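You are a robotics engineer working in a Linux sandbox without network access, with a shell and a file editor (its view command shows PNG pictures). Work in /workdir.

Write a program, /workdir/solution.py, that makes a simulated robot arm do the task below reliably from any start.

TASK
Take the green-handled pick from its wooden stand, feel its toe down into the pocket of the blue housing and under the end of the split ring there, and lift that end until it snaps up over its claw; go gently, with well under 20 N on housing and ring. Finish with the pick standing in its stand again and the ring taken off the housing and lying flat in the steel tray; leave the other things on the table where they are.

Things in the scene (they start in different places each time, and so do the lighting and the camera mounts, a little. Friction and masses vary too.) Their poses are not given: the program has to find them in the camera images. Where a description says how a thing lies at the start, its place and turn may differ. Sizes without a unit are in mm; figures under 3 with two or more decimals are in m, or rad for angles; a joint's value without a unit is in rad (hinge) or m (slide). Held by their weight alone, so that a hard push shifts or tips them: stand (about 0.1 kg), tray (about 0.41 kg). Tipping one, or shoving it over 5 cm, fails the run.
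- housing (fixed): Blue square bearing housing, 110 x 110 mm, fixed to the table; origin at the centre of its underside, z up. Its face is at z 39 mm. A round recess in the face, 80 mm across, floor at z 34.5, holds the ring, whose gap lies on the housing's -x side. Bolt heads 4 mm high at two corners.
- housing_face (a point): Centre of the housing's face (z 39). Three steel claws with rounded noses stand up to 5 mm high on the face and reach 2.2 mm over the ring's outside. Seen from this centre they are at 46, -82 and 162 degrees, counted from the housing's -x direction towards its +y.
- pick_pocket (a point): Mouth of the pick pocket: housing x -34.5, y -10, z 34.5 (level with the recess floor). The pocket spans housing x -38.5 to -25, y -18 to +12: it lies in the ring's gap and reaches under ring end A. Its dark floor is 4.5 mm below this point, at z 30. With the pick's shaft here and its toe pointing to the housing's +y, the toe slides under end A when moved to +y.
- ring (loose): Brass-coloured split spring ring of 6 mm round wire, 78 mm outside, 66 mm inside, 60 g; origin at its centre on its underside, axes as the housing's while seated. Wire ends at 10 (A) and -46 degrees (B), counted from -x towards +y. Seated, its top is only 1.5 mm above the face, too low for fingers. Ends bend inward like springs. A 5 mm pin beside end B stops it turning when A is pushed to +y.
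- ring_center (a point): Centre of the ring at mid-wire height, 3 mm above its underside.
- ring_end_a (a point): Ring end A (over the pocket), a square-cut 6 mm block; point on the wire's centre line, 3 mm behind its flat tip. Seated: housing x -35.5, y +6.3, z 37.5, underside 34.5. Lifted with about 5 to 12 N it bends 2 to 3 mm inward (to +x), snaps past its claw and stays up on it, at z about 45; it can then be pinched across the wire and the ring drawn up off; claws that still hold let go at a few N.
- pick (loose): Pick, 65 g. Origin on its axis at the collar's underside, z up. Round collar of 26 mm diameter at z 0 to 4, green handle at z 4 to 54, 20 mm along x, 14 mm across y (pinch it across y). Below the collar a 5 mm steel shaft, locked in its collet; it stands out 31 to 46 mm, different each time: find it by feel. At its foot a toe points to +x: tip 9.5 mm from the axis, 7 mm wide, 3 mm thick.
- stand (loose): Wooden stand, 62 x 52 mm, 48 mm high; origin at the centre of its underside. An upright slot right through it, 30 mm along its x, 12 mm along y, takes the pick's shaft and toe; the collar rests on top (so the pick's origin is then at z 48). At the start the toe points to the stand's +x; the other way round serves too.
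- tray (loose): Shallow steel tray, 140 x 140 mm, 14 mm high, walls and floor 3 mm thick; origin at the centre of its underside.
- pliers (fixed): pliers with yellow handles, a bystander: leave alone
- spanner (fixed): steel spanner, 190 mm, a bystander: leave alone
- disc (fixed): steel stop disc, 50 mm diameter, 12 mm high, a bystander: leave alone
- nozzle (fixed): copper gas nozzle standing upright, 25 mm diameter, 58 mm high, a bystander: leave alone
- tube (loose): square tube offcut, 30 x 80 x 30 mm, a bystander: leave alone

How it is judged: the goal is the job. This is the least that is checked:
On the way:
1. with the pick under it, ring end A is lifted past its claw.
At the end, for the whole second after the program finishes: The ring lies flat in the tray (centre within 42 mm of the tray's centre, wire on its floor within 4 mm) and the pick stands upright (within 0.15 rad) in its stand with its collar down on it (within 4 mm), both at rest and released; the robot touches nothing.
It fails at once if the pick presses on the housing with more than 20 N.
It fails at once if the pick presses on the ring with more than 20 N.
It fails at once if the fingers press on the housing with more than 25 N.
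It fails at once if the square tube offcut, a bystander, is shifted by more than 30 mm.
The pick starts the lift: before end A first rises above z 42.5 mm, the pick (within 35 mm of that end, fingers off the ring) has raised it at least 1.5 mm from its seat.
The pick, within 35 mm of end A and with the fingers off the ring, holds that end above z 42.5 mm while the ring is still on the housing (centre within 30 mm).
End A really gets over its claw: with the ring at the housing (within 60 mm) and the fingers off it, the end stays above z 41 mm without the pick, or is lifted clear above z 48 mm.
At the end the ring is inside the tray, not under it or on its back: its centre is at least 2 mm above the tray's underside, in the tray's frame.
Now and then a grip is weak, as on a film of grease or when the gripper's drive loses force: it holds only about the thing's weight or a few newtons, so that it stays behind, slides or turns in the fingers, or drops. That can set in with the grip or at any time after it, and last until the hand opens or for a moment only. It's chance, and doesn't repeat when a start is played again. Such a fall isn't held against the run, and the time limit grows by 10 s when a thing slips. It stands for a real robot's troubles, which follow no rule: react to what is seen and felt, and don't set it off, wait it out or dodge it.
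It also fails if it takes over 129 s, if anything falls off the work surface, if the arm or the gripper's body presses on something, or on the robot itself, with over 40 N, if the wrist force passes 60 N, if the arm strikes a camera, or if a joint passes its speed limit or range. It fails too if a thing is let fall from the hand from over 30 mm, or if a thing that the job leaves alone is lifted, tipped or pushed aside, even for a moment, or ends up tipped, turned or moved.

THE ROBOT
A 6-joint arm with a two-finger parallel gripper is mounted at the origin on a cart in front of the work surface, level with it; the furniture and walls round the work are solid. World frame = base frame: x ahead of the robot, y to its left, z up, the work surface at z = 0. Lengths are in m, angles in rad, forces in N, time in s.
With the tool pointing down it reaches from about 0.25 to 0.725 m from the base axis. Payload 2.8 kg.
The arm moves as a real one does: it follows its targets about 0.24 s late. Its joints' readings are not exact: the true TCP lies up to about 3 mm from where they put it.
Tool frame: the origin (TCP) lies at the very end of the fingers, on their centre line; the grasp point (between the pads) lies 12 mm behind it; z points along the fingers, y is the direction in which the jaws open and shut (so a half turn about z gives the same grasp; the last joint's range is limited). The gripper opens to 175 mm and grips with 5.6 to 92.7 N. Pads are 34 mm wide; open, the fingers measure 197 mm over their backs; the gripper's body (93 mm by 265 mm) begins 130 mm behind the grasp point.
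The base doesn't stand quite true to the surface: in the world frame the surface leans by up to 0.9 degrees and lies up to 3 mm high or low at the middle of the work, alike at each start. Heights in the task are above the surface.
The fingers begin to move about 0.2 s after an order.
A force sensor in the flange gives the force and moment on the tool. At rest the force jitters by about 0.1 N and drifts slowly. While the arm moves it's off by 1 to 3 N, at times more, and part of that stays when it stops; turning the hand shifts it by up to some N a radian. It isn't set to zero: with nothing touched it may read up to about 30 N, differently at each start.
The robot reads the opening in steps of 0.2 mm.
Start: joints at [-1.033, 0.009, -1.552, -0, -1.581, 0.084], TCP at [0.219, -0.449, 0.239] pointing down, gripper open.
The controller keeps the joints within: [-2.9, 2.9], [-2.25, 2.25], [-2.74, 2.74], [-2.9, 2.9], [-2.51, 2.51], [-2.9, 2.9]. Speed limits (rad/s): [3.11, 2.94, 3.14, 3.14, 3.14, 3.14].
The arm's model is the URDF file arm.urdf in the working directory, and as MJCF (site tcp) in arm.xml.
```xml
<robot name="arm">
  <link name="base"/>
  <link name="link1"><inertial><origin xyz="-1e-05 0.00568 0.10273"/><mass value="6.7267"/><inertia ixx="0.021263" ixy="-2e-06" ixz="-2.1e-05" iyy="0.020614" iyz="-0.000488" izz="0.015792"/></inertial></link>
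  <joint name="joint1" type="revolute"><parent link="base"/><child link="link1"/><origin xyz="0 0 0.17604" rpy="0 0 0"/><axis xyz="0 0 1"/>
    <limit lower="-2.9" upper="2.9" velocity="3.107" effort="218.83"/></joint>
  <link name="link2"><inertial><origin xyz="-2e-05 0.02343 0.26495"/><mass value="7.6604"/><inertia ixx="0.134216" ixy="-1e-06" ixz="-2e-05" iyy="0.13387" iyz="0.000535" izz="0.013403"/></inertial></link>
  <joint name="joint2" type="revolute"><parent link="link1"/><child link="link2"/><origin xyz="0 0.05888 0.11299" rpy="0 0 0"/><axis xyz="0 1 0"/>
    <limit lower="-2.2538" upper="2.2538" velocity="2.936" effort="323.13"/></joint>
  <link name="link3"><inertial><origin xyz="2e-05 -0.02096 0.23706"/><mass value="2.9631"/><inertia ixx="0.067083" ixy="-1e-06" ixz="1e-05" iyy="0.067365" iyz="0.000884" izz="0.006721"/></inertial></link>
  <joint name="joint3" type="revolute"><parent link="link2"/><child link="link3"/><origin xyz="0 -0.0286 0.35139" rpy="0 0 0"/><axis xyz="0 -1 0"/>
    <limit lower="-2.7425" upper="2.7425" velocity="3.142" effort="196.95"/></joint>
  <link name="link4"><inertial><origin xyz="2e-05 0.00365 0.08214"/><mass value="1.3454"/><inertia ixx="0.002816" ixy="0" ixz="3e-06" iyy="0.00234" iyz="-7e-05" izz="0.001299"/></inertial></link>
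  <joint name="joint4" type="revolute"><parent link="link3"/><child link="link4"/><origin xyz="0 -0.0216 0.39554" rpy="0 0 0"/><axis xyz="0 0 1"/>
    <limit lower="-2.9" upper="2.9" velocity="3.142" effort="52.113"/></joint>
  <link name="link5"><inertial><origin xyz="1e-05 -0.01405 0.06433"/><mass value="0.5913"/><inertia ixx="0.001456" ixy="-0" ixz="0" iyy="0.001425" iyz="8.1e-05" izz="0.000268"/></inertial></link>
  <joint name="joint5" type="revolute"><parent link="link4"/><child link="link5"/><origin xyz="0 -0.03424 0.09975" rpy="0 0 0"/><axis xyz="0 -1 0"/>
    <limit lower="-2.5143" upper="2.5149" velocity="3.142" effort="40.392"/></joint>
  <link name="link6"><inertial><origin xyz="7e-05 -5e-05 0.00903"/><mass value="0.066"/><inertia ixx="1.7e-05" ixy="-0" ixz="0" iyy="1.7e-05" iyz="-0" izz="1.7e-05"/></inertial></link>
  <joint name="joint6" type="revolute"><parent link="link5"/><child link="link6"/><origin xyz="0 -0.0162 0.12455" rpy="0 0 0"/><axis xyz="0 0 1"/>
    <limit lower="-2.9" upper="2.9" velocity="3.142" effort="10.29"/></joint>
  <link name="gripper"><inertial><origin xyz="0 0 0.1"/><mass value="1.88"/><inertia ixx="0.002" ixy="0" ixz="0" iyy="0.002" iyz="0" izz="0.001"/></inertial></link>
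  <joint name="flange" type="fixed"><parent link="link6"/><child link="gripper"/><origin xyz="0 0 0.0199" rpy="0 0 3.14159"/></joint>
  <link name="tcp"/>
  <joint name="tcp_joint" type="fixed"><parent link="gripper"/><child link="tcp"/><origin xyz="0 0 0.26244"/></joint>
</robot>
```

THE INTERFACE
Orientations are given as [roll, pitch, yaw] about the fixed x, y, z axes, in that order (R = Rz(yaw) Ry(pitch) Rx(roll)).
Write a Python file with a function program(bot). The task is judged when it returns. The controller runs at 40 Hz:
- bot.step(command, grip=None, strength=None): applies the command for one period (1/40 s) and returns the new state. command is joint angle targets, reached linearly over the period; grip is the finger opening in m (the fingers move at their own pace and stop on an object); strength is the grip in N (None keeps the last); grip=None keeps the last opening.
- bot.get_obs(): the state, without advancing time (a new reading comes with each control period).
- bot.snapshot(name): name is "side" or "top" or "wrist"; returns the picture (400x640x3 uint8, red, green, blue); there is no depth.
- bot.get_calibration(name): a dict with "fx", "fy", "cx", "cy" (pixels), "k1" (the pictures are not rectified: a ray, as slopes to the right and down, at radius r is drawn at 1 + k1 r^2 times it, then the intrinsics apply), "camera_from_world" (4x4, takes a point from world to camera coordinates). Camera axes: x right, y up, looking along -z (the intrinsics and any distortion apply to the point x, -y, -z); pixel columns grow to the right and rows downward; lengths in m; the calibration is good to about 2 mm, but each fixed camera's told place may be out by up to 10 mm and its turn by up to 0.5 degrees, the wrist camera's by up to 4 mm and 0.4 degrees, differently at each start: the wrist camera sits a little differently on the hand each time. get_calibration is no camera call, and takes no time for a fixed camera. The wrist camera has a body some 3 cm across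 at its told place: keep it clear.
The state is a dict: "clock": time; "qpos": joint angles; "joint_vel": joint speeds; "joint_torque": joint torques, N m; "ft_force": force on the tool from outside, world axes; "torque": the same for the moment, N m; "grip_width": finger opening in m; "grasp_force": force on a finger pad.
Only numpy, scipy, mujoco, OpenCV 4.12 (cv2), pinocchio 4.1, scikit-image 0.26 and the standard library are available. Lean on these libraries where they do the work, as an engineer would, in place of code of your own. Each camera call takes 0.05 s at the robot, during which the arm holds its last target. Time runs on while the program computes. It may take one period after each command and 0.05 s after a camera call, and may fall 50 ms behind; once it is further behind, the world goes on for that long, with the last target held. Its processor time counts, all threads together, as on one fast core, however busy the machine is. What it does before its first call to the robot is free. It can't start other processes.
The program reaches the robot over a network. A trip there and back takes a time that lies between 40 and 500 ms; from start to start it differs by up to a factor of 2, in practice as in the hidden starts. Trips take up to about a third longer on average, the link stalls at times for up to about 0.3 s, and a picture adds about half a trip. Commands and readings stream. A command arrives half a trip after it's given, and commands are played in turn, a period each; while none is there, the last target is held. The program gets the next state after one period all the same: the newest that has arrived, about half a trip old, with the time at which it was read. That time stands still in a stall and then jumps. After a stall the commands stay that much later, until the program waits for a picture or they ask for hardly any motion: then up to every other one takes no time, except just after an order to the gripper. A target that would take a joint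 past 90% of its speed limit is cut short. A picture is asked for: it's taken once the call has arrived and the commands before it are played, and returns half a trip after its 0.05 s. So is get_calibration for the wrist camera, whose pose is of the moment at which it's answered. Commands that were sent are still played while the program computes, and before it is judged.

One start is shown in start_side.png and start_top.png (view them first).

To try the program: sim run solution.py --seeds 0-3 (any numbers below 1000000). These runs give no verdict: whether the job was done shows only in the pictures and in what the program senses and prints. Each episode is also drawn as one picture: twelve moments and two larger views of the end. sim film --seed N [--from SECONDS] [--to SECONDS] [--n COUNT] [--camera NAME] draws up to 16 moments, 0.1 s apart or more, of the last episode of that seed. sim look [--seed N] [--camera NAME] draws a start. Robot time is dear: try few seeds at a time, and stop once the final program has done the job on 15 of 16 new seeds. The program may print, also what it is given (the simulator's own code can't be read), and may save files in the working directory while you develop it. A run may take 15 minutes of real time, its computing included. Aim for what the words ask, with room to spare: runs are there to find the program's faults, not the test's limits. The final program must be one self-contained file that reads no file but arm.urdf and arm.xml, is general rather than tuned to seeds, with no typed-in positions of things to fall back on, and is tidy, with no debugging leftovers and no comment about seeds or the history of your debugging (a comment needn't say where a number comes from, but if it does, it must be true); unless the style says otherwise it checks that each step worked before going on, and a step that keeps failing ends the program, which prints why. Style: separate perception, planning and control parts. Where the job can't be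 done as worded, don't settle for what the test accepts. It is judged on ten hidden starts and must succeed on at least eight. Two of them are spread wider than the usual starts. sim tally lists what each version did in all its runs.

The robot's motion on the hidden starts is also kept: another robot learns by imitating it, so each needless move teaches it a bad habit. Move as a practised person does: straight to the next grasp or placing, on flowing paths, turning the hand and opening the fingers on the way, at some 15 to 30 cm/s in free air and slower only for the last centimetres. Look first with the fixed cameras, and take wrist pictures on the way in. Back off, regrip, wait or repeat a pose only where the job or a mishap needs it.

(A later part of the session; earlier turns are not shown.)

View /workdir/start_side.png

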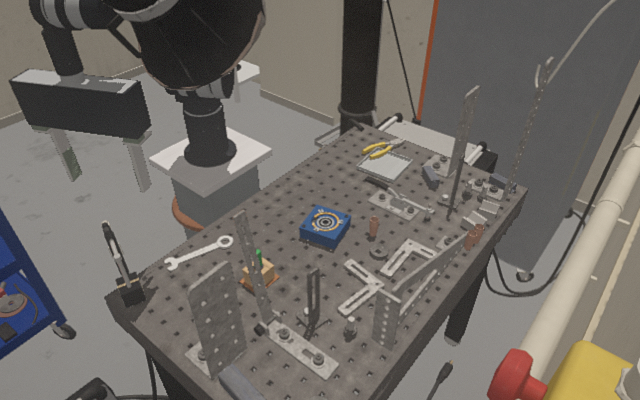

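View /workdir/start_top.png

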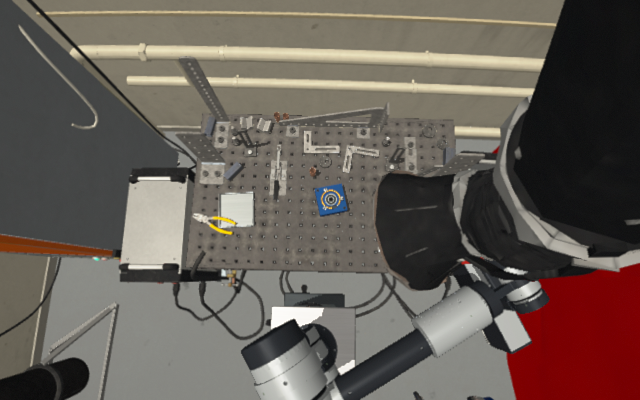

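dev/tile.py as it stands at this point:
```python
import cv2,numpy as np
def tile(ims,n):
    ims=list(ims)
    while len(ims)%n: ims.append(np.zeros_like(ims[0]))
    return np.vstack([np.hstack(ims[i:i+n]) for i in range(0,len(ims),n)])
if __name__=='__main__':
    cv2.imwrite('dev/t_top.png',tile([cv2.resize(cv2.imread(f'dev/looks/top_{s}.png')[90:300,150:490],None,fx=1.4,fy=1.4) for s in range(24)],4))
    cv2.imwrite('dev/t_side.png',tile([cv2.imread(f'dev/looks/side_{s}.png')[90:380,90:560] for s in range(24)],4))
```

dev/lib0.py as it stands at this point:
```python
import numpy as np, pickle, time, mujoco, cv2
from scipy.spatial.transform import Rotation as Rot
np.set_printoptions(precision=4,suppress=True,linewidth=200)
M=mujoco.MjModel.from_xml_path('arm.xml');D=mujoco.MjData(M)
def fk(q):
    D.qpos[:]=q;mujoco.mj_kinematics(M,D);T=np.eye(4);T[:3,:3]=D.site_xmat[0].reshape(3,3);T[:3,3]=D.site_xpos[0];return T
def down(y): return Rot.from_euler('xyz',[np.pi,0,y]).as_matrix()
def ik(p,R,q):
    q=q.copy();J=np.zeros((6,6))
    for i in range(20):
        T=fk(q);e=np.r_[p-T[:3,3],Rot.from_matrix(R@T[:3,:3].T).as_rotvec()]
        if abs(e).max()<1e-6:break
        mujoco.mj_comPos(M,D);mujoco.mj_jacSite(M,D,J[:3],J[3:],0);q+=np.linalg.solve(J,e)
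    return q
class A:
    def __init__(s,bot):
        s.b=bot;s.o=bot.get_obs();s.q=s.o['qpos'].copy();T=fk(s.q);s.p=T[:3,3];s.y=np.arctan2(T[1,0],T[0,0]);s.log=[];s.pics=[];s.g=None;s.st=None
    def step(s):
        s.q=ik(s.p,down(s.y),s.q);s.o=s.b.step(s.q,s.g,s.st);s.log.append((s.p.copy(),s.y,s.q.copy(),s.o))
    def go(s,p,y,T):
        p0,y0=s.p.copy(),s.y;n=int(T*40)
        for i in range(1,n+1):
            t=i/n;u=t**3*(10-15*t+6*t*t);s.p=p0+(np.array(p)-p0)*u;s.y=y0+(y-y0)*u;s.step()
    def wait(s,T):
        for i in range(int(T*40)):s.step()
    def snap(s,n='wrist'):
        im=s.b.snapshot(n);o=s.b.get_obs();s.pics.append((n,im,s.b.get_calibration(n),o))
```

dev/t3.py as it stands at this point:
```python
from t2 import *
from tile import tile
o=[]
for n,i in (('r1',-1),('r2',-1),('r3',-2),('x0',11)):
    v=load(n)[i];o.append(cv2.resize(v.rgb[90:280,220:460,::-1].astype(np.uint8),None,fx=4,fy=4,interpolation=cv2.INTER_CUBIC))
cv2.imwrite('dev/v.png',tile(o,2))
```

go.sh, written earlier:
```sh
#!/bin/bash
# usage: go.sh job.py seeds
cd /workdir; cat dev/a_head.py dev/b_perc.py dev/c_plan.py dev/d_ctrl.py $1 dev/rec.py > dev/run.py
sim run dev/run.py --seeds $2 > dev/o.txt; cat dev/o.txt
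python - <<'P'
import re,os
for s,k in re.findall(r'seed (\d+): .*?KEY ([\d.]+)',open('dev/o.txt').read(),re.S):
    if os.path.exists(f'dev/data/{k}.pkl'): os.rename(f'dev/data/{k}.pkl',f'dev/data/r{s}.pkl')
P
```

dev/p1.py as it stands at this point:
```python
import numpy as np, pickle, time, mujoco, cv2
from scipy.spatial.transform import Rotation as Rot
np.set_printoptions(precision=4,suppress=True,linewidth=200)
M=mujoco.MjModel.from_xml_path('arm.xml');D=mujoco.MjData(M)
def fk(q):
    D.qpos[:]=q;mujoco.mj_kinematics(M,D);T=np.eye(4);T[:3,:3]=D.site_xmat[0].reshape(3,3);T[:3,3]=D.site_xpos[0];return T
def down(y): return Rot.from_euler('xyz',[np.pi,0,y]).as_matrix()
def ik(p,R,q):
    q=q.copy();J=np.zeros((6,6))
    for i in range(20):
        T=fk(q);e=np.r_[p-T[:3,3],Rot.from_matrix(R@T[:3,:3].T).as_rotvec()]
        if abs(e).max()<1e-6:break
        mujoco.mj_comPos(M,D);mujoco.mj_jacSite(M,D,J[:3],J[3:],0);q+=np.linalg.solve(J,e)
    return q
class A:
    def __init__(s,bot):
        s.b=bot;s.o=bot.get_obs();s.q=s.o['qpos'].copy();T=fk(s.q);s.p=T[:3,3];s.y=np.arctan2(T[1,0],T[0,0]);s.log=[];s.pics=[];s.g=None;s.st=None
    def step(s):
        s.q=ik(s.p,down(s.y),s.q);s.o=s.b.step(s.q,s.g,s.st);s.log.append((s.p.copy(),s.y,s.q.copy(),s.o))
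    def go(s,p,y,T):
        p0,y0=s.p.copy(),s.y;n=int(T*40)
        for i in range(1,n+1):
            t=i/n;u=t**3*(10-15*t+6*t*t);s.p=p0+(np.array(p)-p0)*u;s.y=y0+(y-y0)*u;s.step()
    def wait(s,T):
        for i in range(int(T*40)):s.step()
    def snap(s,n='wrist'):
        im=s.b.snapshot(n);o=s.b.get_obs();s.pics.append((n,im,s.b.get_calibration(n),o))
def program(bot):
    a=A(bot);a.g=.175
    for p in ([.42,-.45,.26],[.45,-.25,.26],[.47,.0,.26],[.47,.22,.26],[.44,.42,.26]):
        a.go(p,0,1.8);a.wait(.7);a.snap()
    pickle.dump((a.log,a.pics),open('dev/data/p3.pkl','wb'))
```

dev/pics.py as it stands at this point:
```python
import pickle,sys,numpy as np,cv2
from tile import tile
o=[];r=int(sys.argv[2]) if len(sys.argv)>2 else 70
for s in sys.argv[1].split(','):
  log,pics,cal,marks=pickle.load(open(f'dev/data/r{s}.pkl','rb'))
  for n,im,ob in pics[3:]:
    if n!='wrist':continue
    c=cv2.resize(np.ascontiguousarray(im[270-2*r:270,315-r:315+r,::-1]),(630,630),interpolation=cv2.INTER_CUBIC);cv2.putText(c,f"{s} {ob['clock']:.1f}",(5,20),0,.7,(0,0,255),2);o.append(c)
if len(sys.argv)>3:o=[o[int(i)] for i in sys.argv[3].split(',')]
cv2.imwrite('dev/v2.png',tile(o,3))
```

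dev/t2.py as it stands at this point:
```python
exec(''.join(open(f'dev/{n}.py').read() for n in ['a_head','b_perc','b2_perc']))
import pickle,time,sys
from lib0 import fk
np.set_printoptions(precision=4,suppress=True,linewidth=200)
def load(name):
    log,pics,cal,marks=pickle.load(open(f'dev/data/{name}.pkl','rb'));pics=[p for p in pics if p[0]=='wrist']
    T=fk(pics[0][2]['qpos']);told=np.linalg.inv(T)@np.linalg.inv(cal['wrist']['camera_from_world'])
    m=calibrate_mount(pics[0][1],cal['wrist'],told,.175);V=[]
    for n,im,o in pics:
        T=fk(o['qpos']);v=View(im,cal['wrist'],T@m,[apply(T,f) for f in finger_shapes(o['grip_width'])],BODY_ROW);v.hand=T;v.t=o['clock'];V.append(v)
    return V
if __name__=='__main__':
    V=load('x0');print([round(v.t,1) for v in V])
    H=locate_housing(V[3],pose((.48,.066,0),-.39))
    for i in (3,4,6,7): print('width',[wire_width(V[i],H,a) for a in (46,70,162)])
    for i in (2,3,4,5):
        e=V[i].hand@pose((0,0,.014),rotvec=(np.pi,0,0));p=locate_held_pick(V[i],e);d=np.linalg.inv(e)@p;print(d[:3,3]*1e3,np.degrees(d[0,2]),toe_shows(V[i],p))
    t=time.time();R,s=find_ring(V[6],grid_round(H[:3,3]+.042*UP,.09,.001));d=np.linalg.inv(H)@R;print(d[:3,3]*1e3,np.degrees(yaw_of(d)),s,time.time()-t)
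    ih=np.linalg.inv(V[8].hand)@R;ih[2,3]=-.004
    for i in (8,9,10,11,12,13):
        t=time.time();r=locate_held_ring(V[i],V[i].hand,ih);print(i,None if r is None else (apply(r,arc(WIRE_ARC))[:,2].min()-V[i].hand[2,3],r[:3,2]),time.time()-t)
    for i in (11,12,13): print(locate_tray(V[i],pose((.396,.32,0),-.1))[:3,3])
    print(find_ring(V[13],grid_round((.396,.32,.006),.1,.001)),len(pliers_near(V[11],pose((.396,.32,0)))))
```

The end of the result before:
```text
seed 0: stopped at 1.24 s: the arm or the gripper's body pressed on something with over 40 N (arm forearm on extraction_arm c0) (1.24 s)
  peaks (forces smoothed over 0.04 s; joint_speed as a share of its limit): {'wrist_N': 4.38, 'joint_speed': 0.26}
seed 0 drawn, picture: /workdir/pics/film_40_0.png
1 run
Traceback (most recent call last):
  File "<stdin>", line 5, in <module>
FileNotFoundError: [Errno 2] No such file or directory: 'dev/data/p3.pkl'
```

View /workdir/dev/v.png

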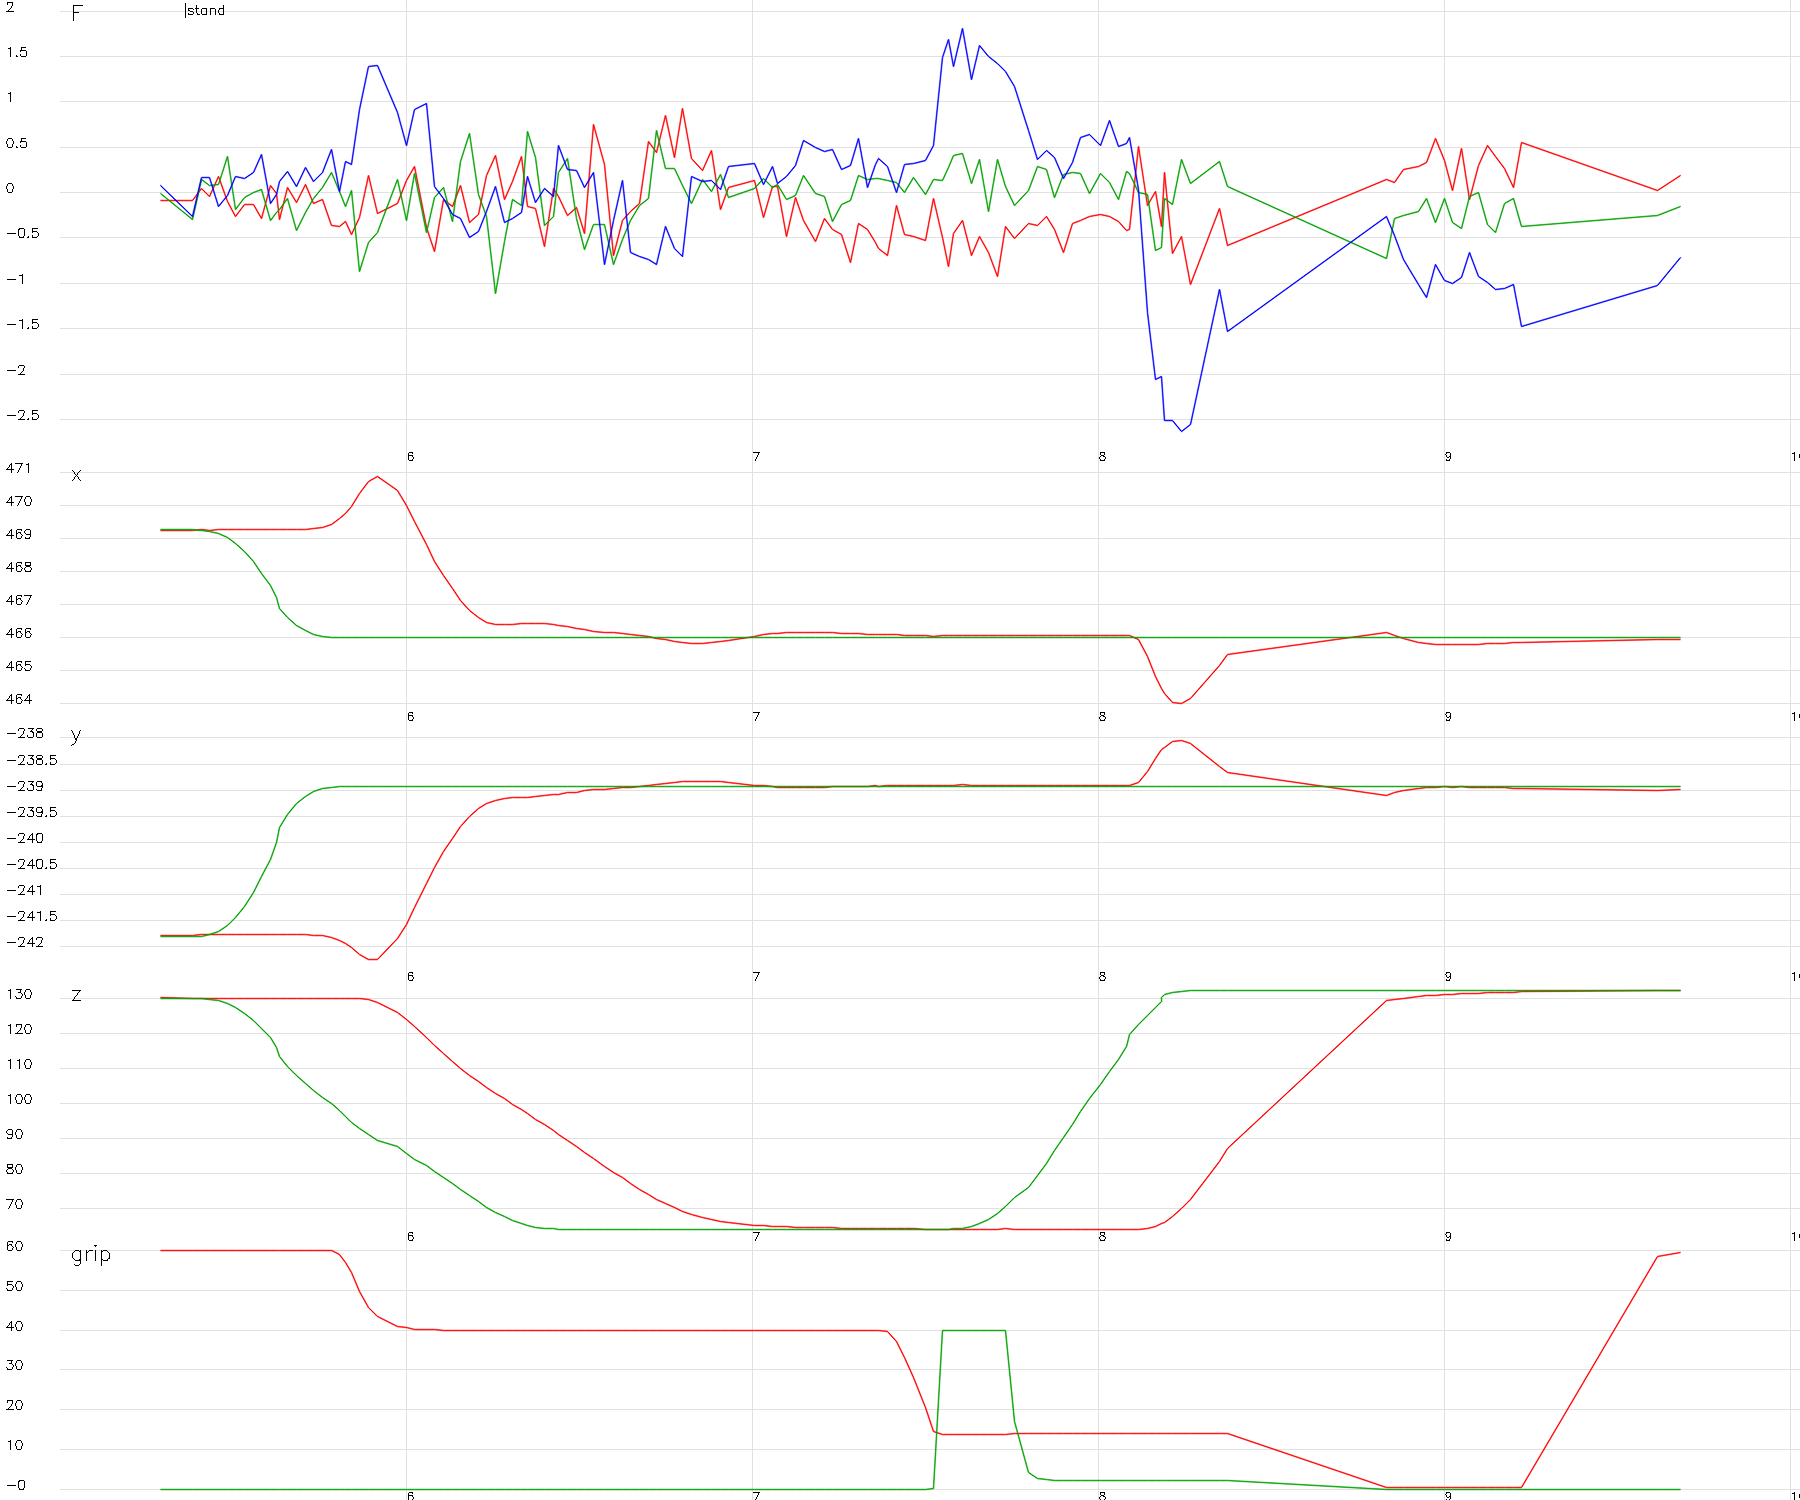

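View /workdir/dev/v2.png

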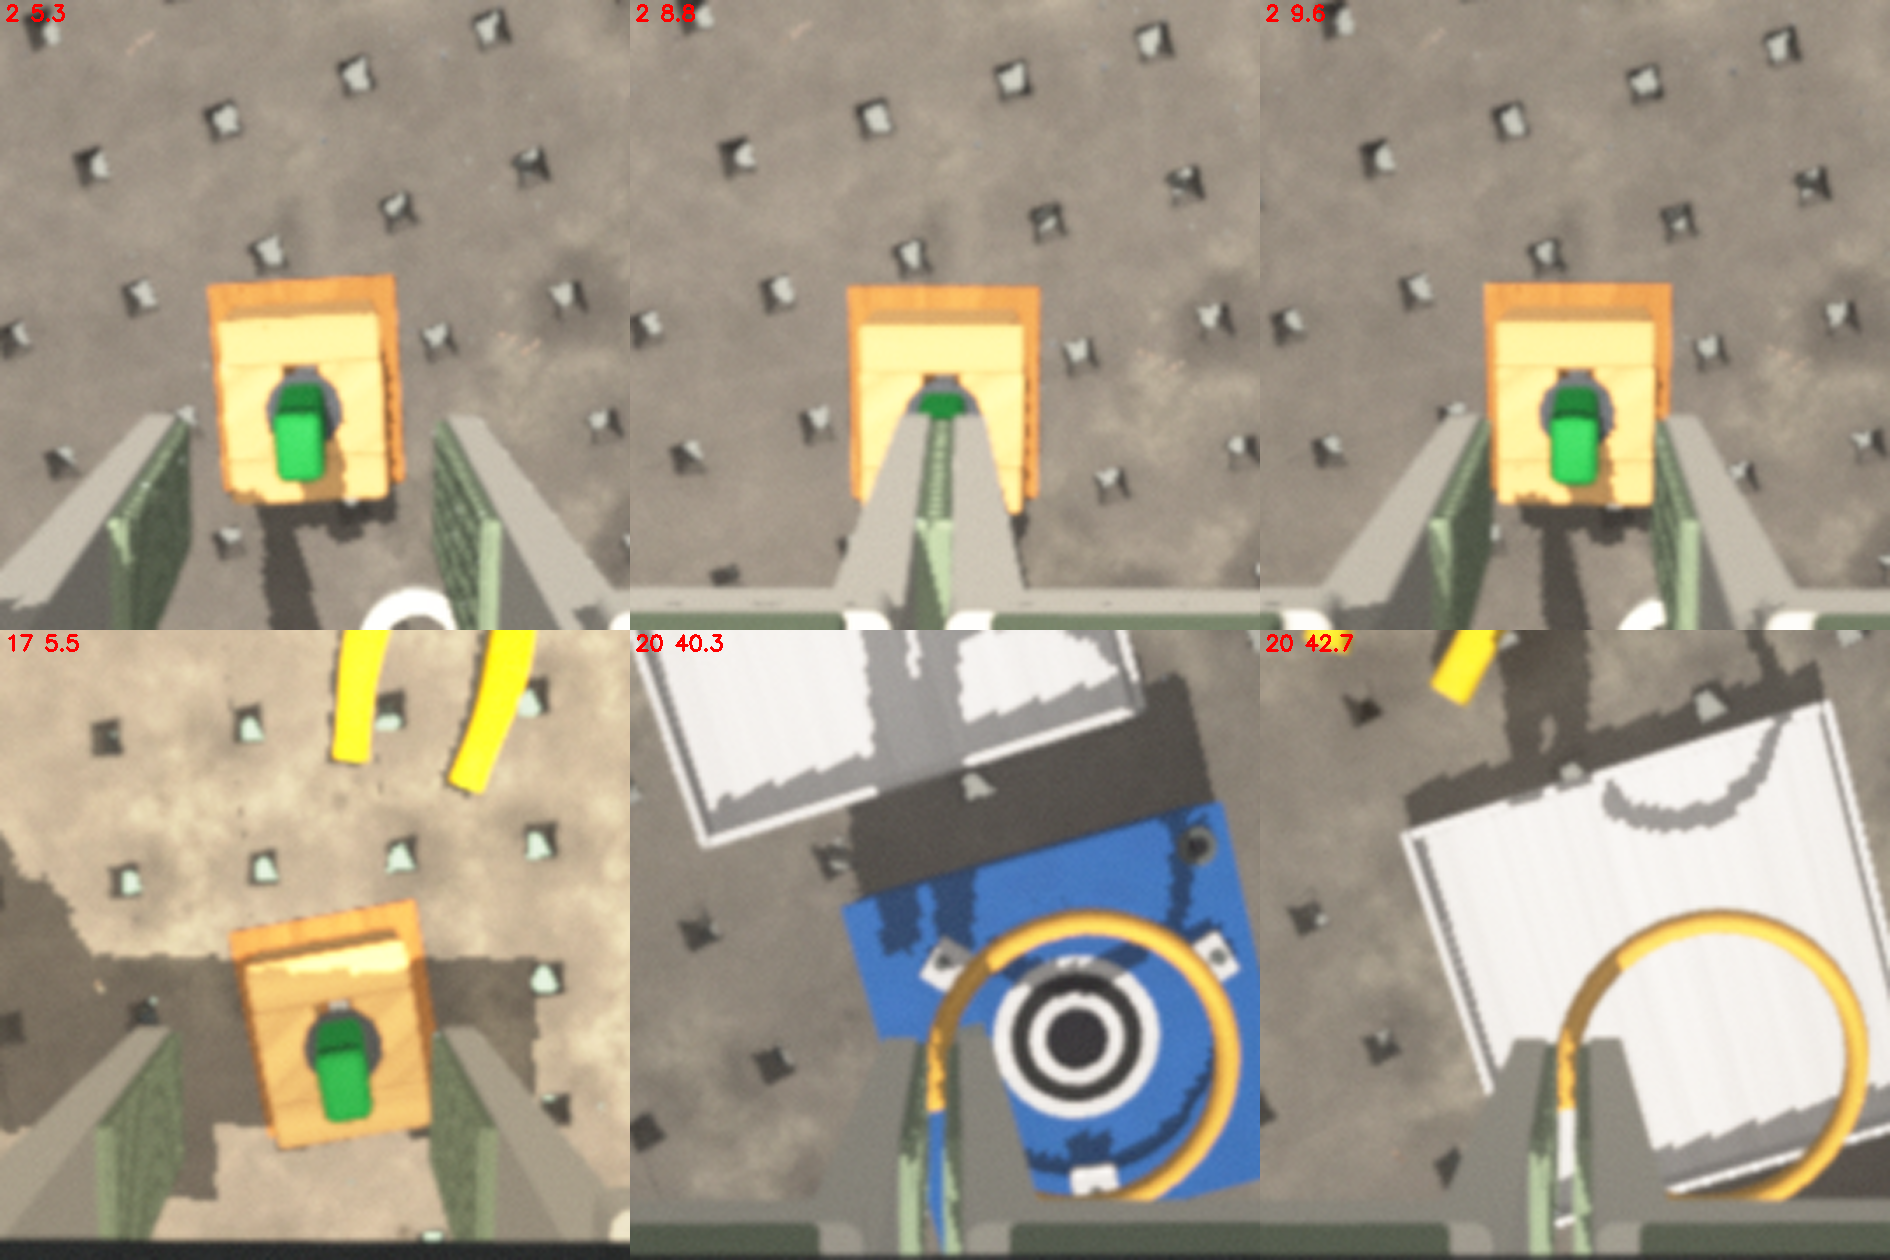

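```bash
cd /workdir; cat dev/lib0.py - > dev/p1.py <<'E'
def program(bot):
    a=A(bot);a.g=.1;a.go([.3,-.38,.15],-.5,1.2);a.g=.175
    for p in ([.42,-.42,.14],[.47,-.28,.14],[.47,.0,.2],[.47,.22,.2],[.44,.40,.2]):
        a.go(p,0,1.5);a.wait(.7);a.snap()
    pickle.dump((a.log,a.pics),open('dev/data/p3.pkl','wb'))
E
sim run dev/p1.py --seeds 0; python - <<'E'
import pickle,cv2,numpy as np,sys
sys.path.insert(0,'dev')
from tile import tile
from lib0 import fk
l,p=pickle.load(open('dev/data/p3.pkl','rb'))
cv2.imwrite('dev/v.png',tile([cv2.resize(x[1][:270,:,::-1],None,fx=1.5,fy=1.5,interpolation=cv2.INTER_CUBIC) for x in p],2))
for s in (18,22):
    log=pickle.load(open(f'dev/data/r{s}.pkl','rb'))[0]
    for x in log[-12::3]+log[-1:]:
        T=fk(x[3]['qpos']);print(s,x[3]['clock'],T[:3,3],np.degrees(np.arctan2(T[1,0],T[0,0])),x[3]['ft_force'],x[3]['torque'])
E
sed -i 's/^import pickle,time,sys/import pickle,time,sys\nmark=lambda *a:None/' dev/t2.py
cat > dev/t3.py <<'E'
from t2 import *
import t2
f=t2.fit_outline
def g(*a,**k):
    r=f(*a,**k);print('   ',r[0][:3,3],round(yaw_of(r[0]),3),round(r[1],2));return r
for n,i in (('r2',1),('r2',3),('r17',1),('r1',1),('r20',1),('r22',1),('r3',1)):
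    t2.fit_outline=f;v=load(n)[i];t2.fit_outline=g;print(n)
    try: locate_standing_pick(v,v.hand[:3,3]*(1,1,0))
    except Failed as e: print(e)
E
python dev/t3.py
```

View /workdir/dev/v.png

```text
seed 0: ran (17.39 s)
  peaks (forces smoothed over 0.04 s; joint_speed as a share of its limit): {'wrist_N': 1.33, 'joint_speed': 0.2}
seed 0 drawn, picture: /workdir/pics/film_41_0.png
1 run
18 3.7333 [ 0.433  -0.3345  0.1823] 33.20797417751954 [ -4.1616 -12.3324   0.216 ] [-0.0128  0.0367  0.4598]
18 3.8167 [ 0.4478 -0.3267  0.1785] 39.891022828245426 [ -4.2799 -13.0334   0.4073] [-0.0151  0.0395  0.4666]
18 3.8917 [ 0.4611 -0.3196  0.175 ] 45.906907110507284 [ -4.7524 -12.5317   0.9298] [-0.0217  0.0358  0.4339]
18 3.9417 [ 0.4699 -0.3148  0.1727] 49.914195107035546 [ -4.2667 -12.9756   0.2259] [-0.0147  0.0352  0.4386]
18 3.9917 [ 0.4788 -0.3101  0.1704] 53.885686846049566 [ -3.1734 -12.5252   0.4409] [-0.0102  0.0384  0.4314]
22 43.3417 [ 0.4812 -0.2229  0.102 ] 80.96266086351287 [ -1.3069  -7.994  -17.5504] [-0.6446 -0.319   0.2343]
22 43.4083 [ 0.4846 -0.2407  0.1022] 80.9411746364051 [ -1.9351  -8.7213 -17.6244] [-0.6726 -0.3362  0.232 ]
22 43.4833 [ 0.4884 -0.261   0.1023] 80.92562358071703 [  0.2512  -8.8614 -17.5247] [-0.6709 -0.34    0.2161]
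22 43.5083 [ 0.4897 -0.2679  0.1024] 80.92059136790289 [ -0.297   -8.2182 -17.2925] [-0.6448 -0.3276  0.2187]
22 43.5583 [ 0.4923 -0.2814  0.1024] 80.90449574499436 [ -1.5289  -8.0782 -18.0091] [-0.6999 -0.3417  0.2388]
r2
    [ 0.466  -0.2392  0.0021] 1.301 0.99
    [ 0.461  -0.2294  0.0444] 2.87 0.81
    [ 0.466  -0.2389  0.05  ] 1.289 1.0
r2
    [ 0.466  -0.2393  0.0016] 1.306 0.87
    [ 0.4655 -0.2384 -0.0523] 2.874 0.94
    [ 0.4621 -0.246  -0.0043] 2.879 0.48
the pick does not stand upright in its stand
r17
    [ 0.4398  0.2028 -0.0518] 0.076 1.0
    [0.4408 0.2021 0.0014] 1.646 1.0
    [ 0.4395  0.1949 -0.0038] 0.075 0.52
the pick does not stand upright in its stand
r1
    [0.4463 0.3172 0.0449] 0.025 0.7
    [ 0.4402  0.3075 -0.0002] 1.596 0.88
    [0.4405 0.307  0.0477] 1.689 0.93
r20
    [ 0.4892 -0.1965  0.0038] 1.529 1.0
    [ 0.4819 -0.1897  0.0492] 3.103 0.78
    [ 0.489  -0.1974  0.0518] 1.507 1.0
r22
    [0.451  0.1498 0.0008] 1.225 1.0
    [0.459  0.1546 0.0458] 2.797 0.77
    [0.4506 0.1481 0.0488] 1.241 1.0
r3
    [ 0.4992 -0.2307  0.0004] 1.607 0.97
    [ 0.494  -0.2235  0.0451] -3.104 0.74
    [ 0.4989 -0.2291  0.0485] 1.605 1.0
```

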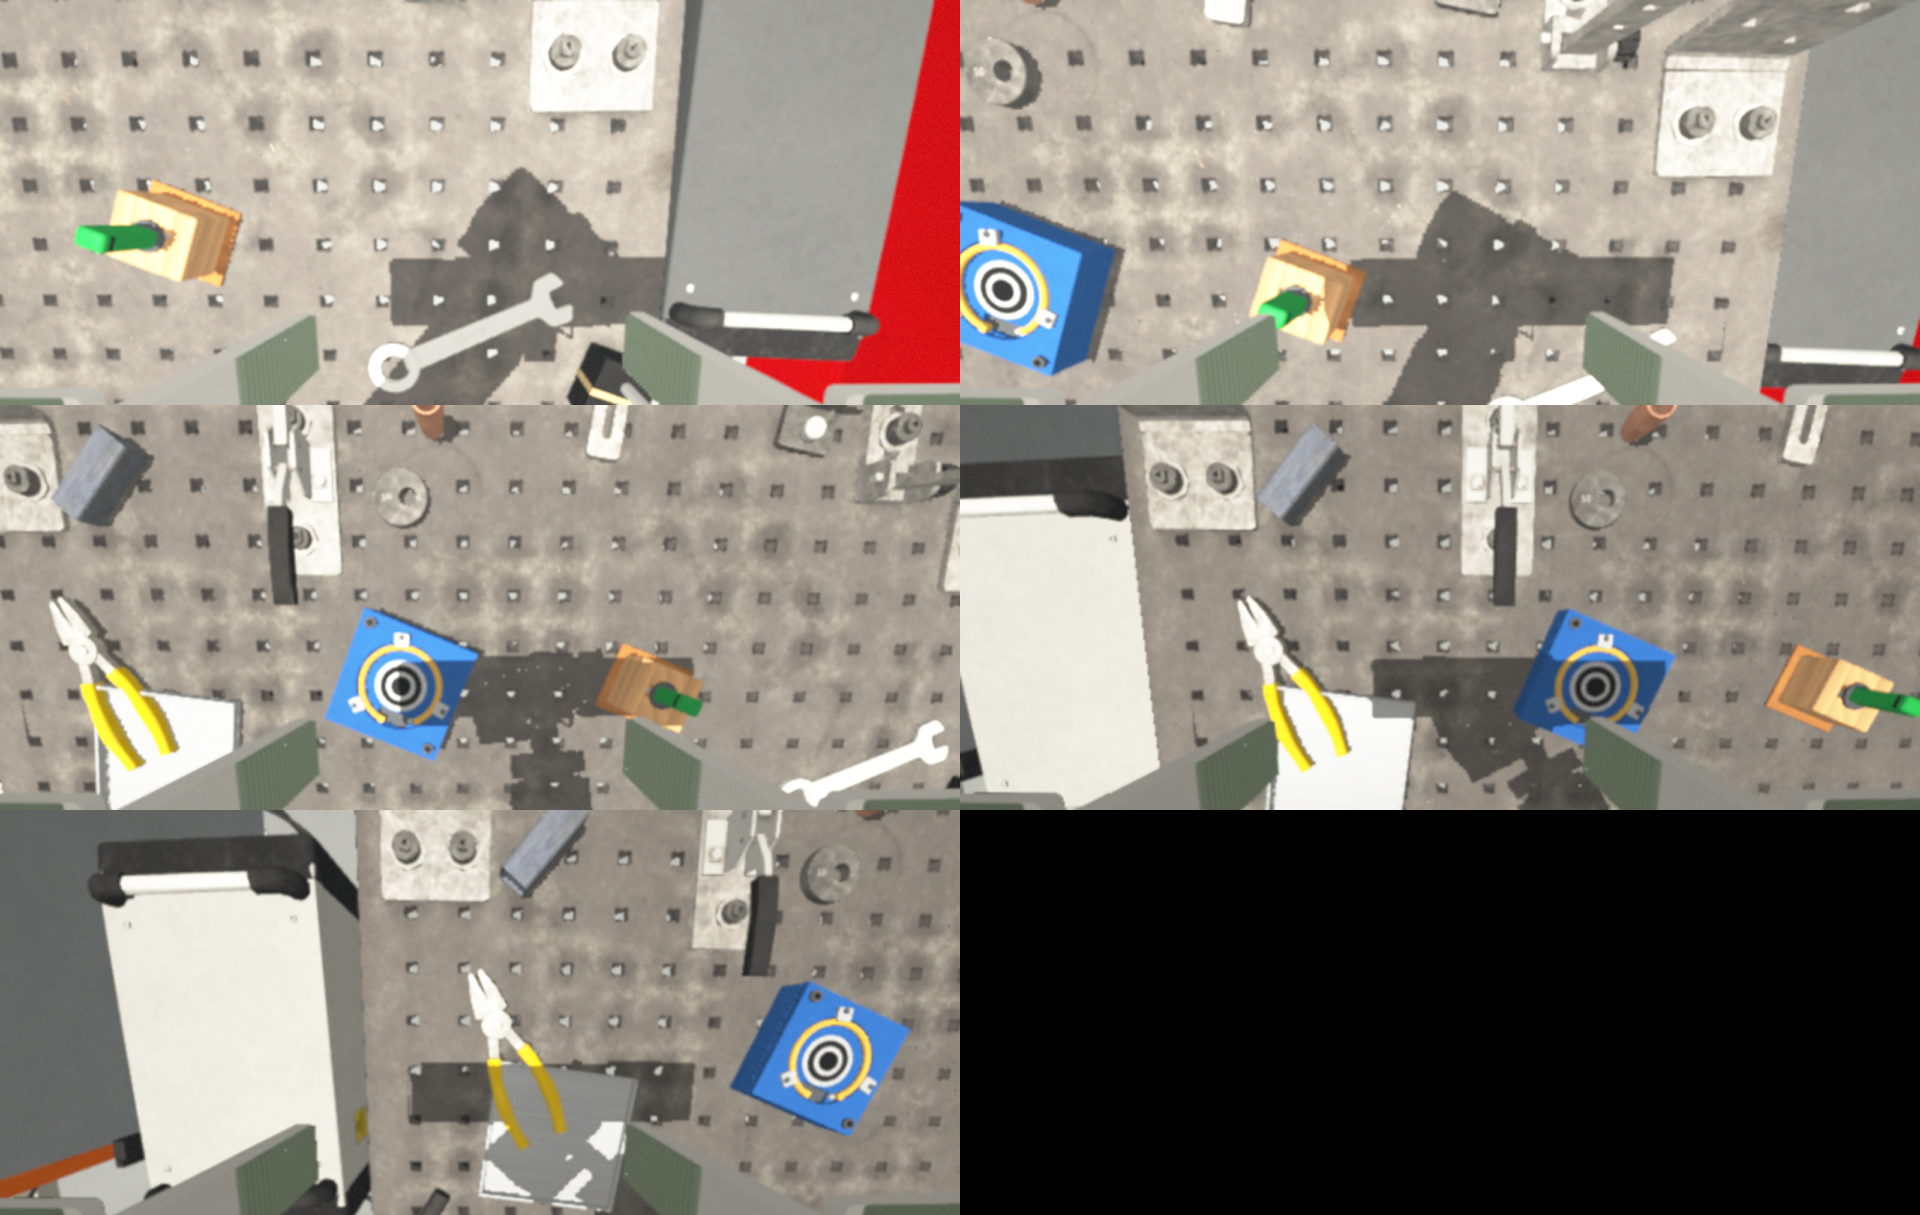

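```bash
cd /workdir; cat > dev/x2.py <<'E'
def program(bot):
    a=Arm(bot);a.opening=0.02;X=np.array([1.,0,0]);Y=np.array([0,1.,0]);y=np.pi/2
    def P(*p): return np.array(p)
    def probe(d,dist):
        a.arrive();a.wait_until(lambda:False,.3);h=a.feel(d,dist,limit=2,lead=.004,speed=.012);mark(h,a.position,a.force()-np.median(a.forces[-24:-8],0))
    a.follow((P(.3,-.38,.15),0,FAST),(P(.44,-.39,.13),y,FAST),(P(.47,-.39,.13),y,FAST));probe(X,.06)
    a.follow((P(.46,-.39,.13),y,NEAR),(P(.46,-.39,.02),y,FAST),(P(.48,-.39,.02),y,NEAR));probe(X,.06)
    a.follow((P(.46,-.39,.02),y,NEAR),(P(.46,-.39,.13),y,FAST),(P(.46,-.28,.13),y,FAST),(P(.6,-.28,.13),y,FAST),(P(.6,-.295,.13),y,NEAR));probe(-Y,.06)
    a.follow((P(.6,-.28,.13),y,NEAR),(P(.6,-.28,.02),y,FAST),(P(.6,-.295,.02),y,NEAR));probe(-Y,.06)
    a.follow((P(.6,-.28,.02),y,NEAR))
E
dev/go.sh dev/x2.py 0; python - <<'E'
import pickle,numpy as np
np.set_printoptions(precision=3,suppress=True)
l,p=pickle.load(open('dev/data/p3.pkl','rb'))
def ray(i,u,v):
    u=(u-960*(i%2))/1.5;v=(v-405*(i//2))/1.5
    c=p[i][2];T=np.linalg.inv(c['camera_from_world']);x=(u-c['cx'])/c['fx'];y=(v-c['cy'])/c['fy']
    s=1/(1+c['k1']*(x*x+y*y));return T[:3,3],T[:3,:3]@[x*s,-y*s,-1]
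def tri(a,b):
    o1,r1=ray(*a);o2,r2=ray(*b);t=np.linalg.lstsq(np.c_[r1,-r2],o2-o1,rcond=None)[0];return o1+t[0]*r1,o2+t[1]*r2
print(tri((2,284,603),(4,762,975)),tri((2,280,508),(4,766,878)))
E
```

```text
seed 0: ran (21.68 s)
  peaks (forces smoothed over 0.04 s; joint_speed as a share of its limit): {'wrist_N': 32.35, 'joint_speed': 0.4}
  printed:
    KEY 4.9153
    [5.2] True [ 0.4806 -0.3899  0.13  ] [-3.5357 -0.2966  0.9055]
    [8.9] True [ 0.4884 -0.39    0.0199] [-2.1904  0.1928  0.0524]
    [16.3] True [ 0.5996 -0.3205  0.1299] [-1.9885  2.1161  0.0944]
    [19.4] True [ 0.5999 -0.2958  0.0199] [-4.8507  2.1233  0.3221]
seed 0 drawn, picture: /workdir/pics/film_42_0.png
1 run
(array([0.555, 0.157, 0.069]), array([0.552, 0.157, 0.069])) (array([0.632, 0.158, 0.062]), array([0.63 , 0.158, 0.062]))
```

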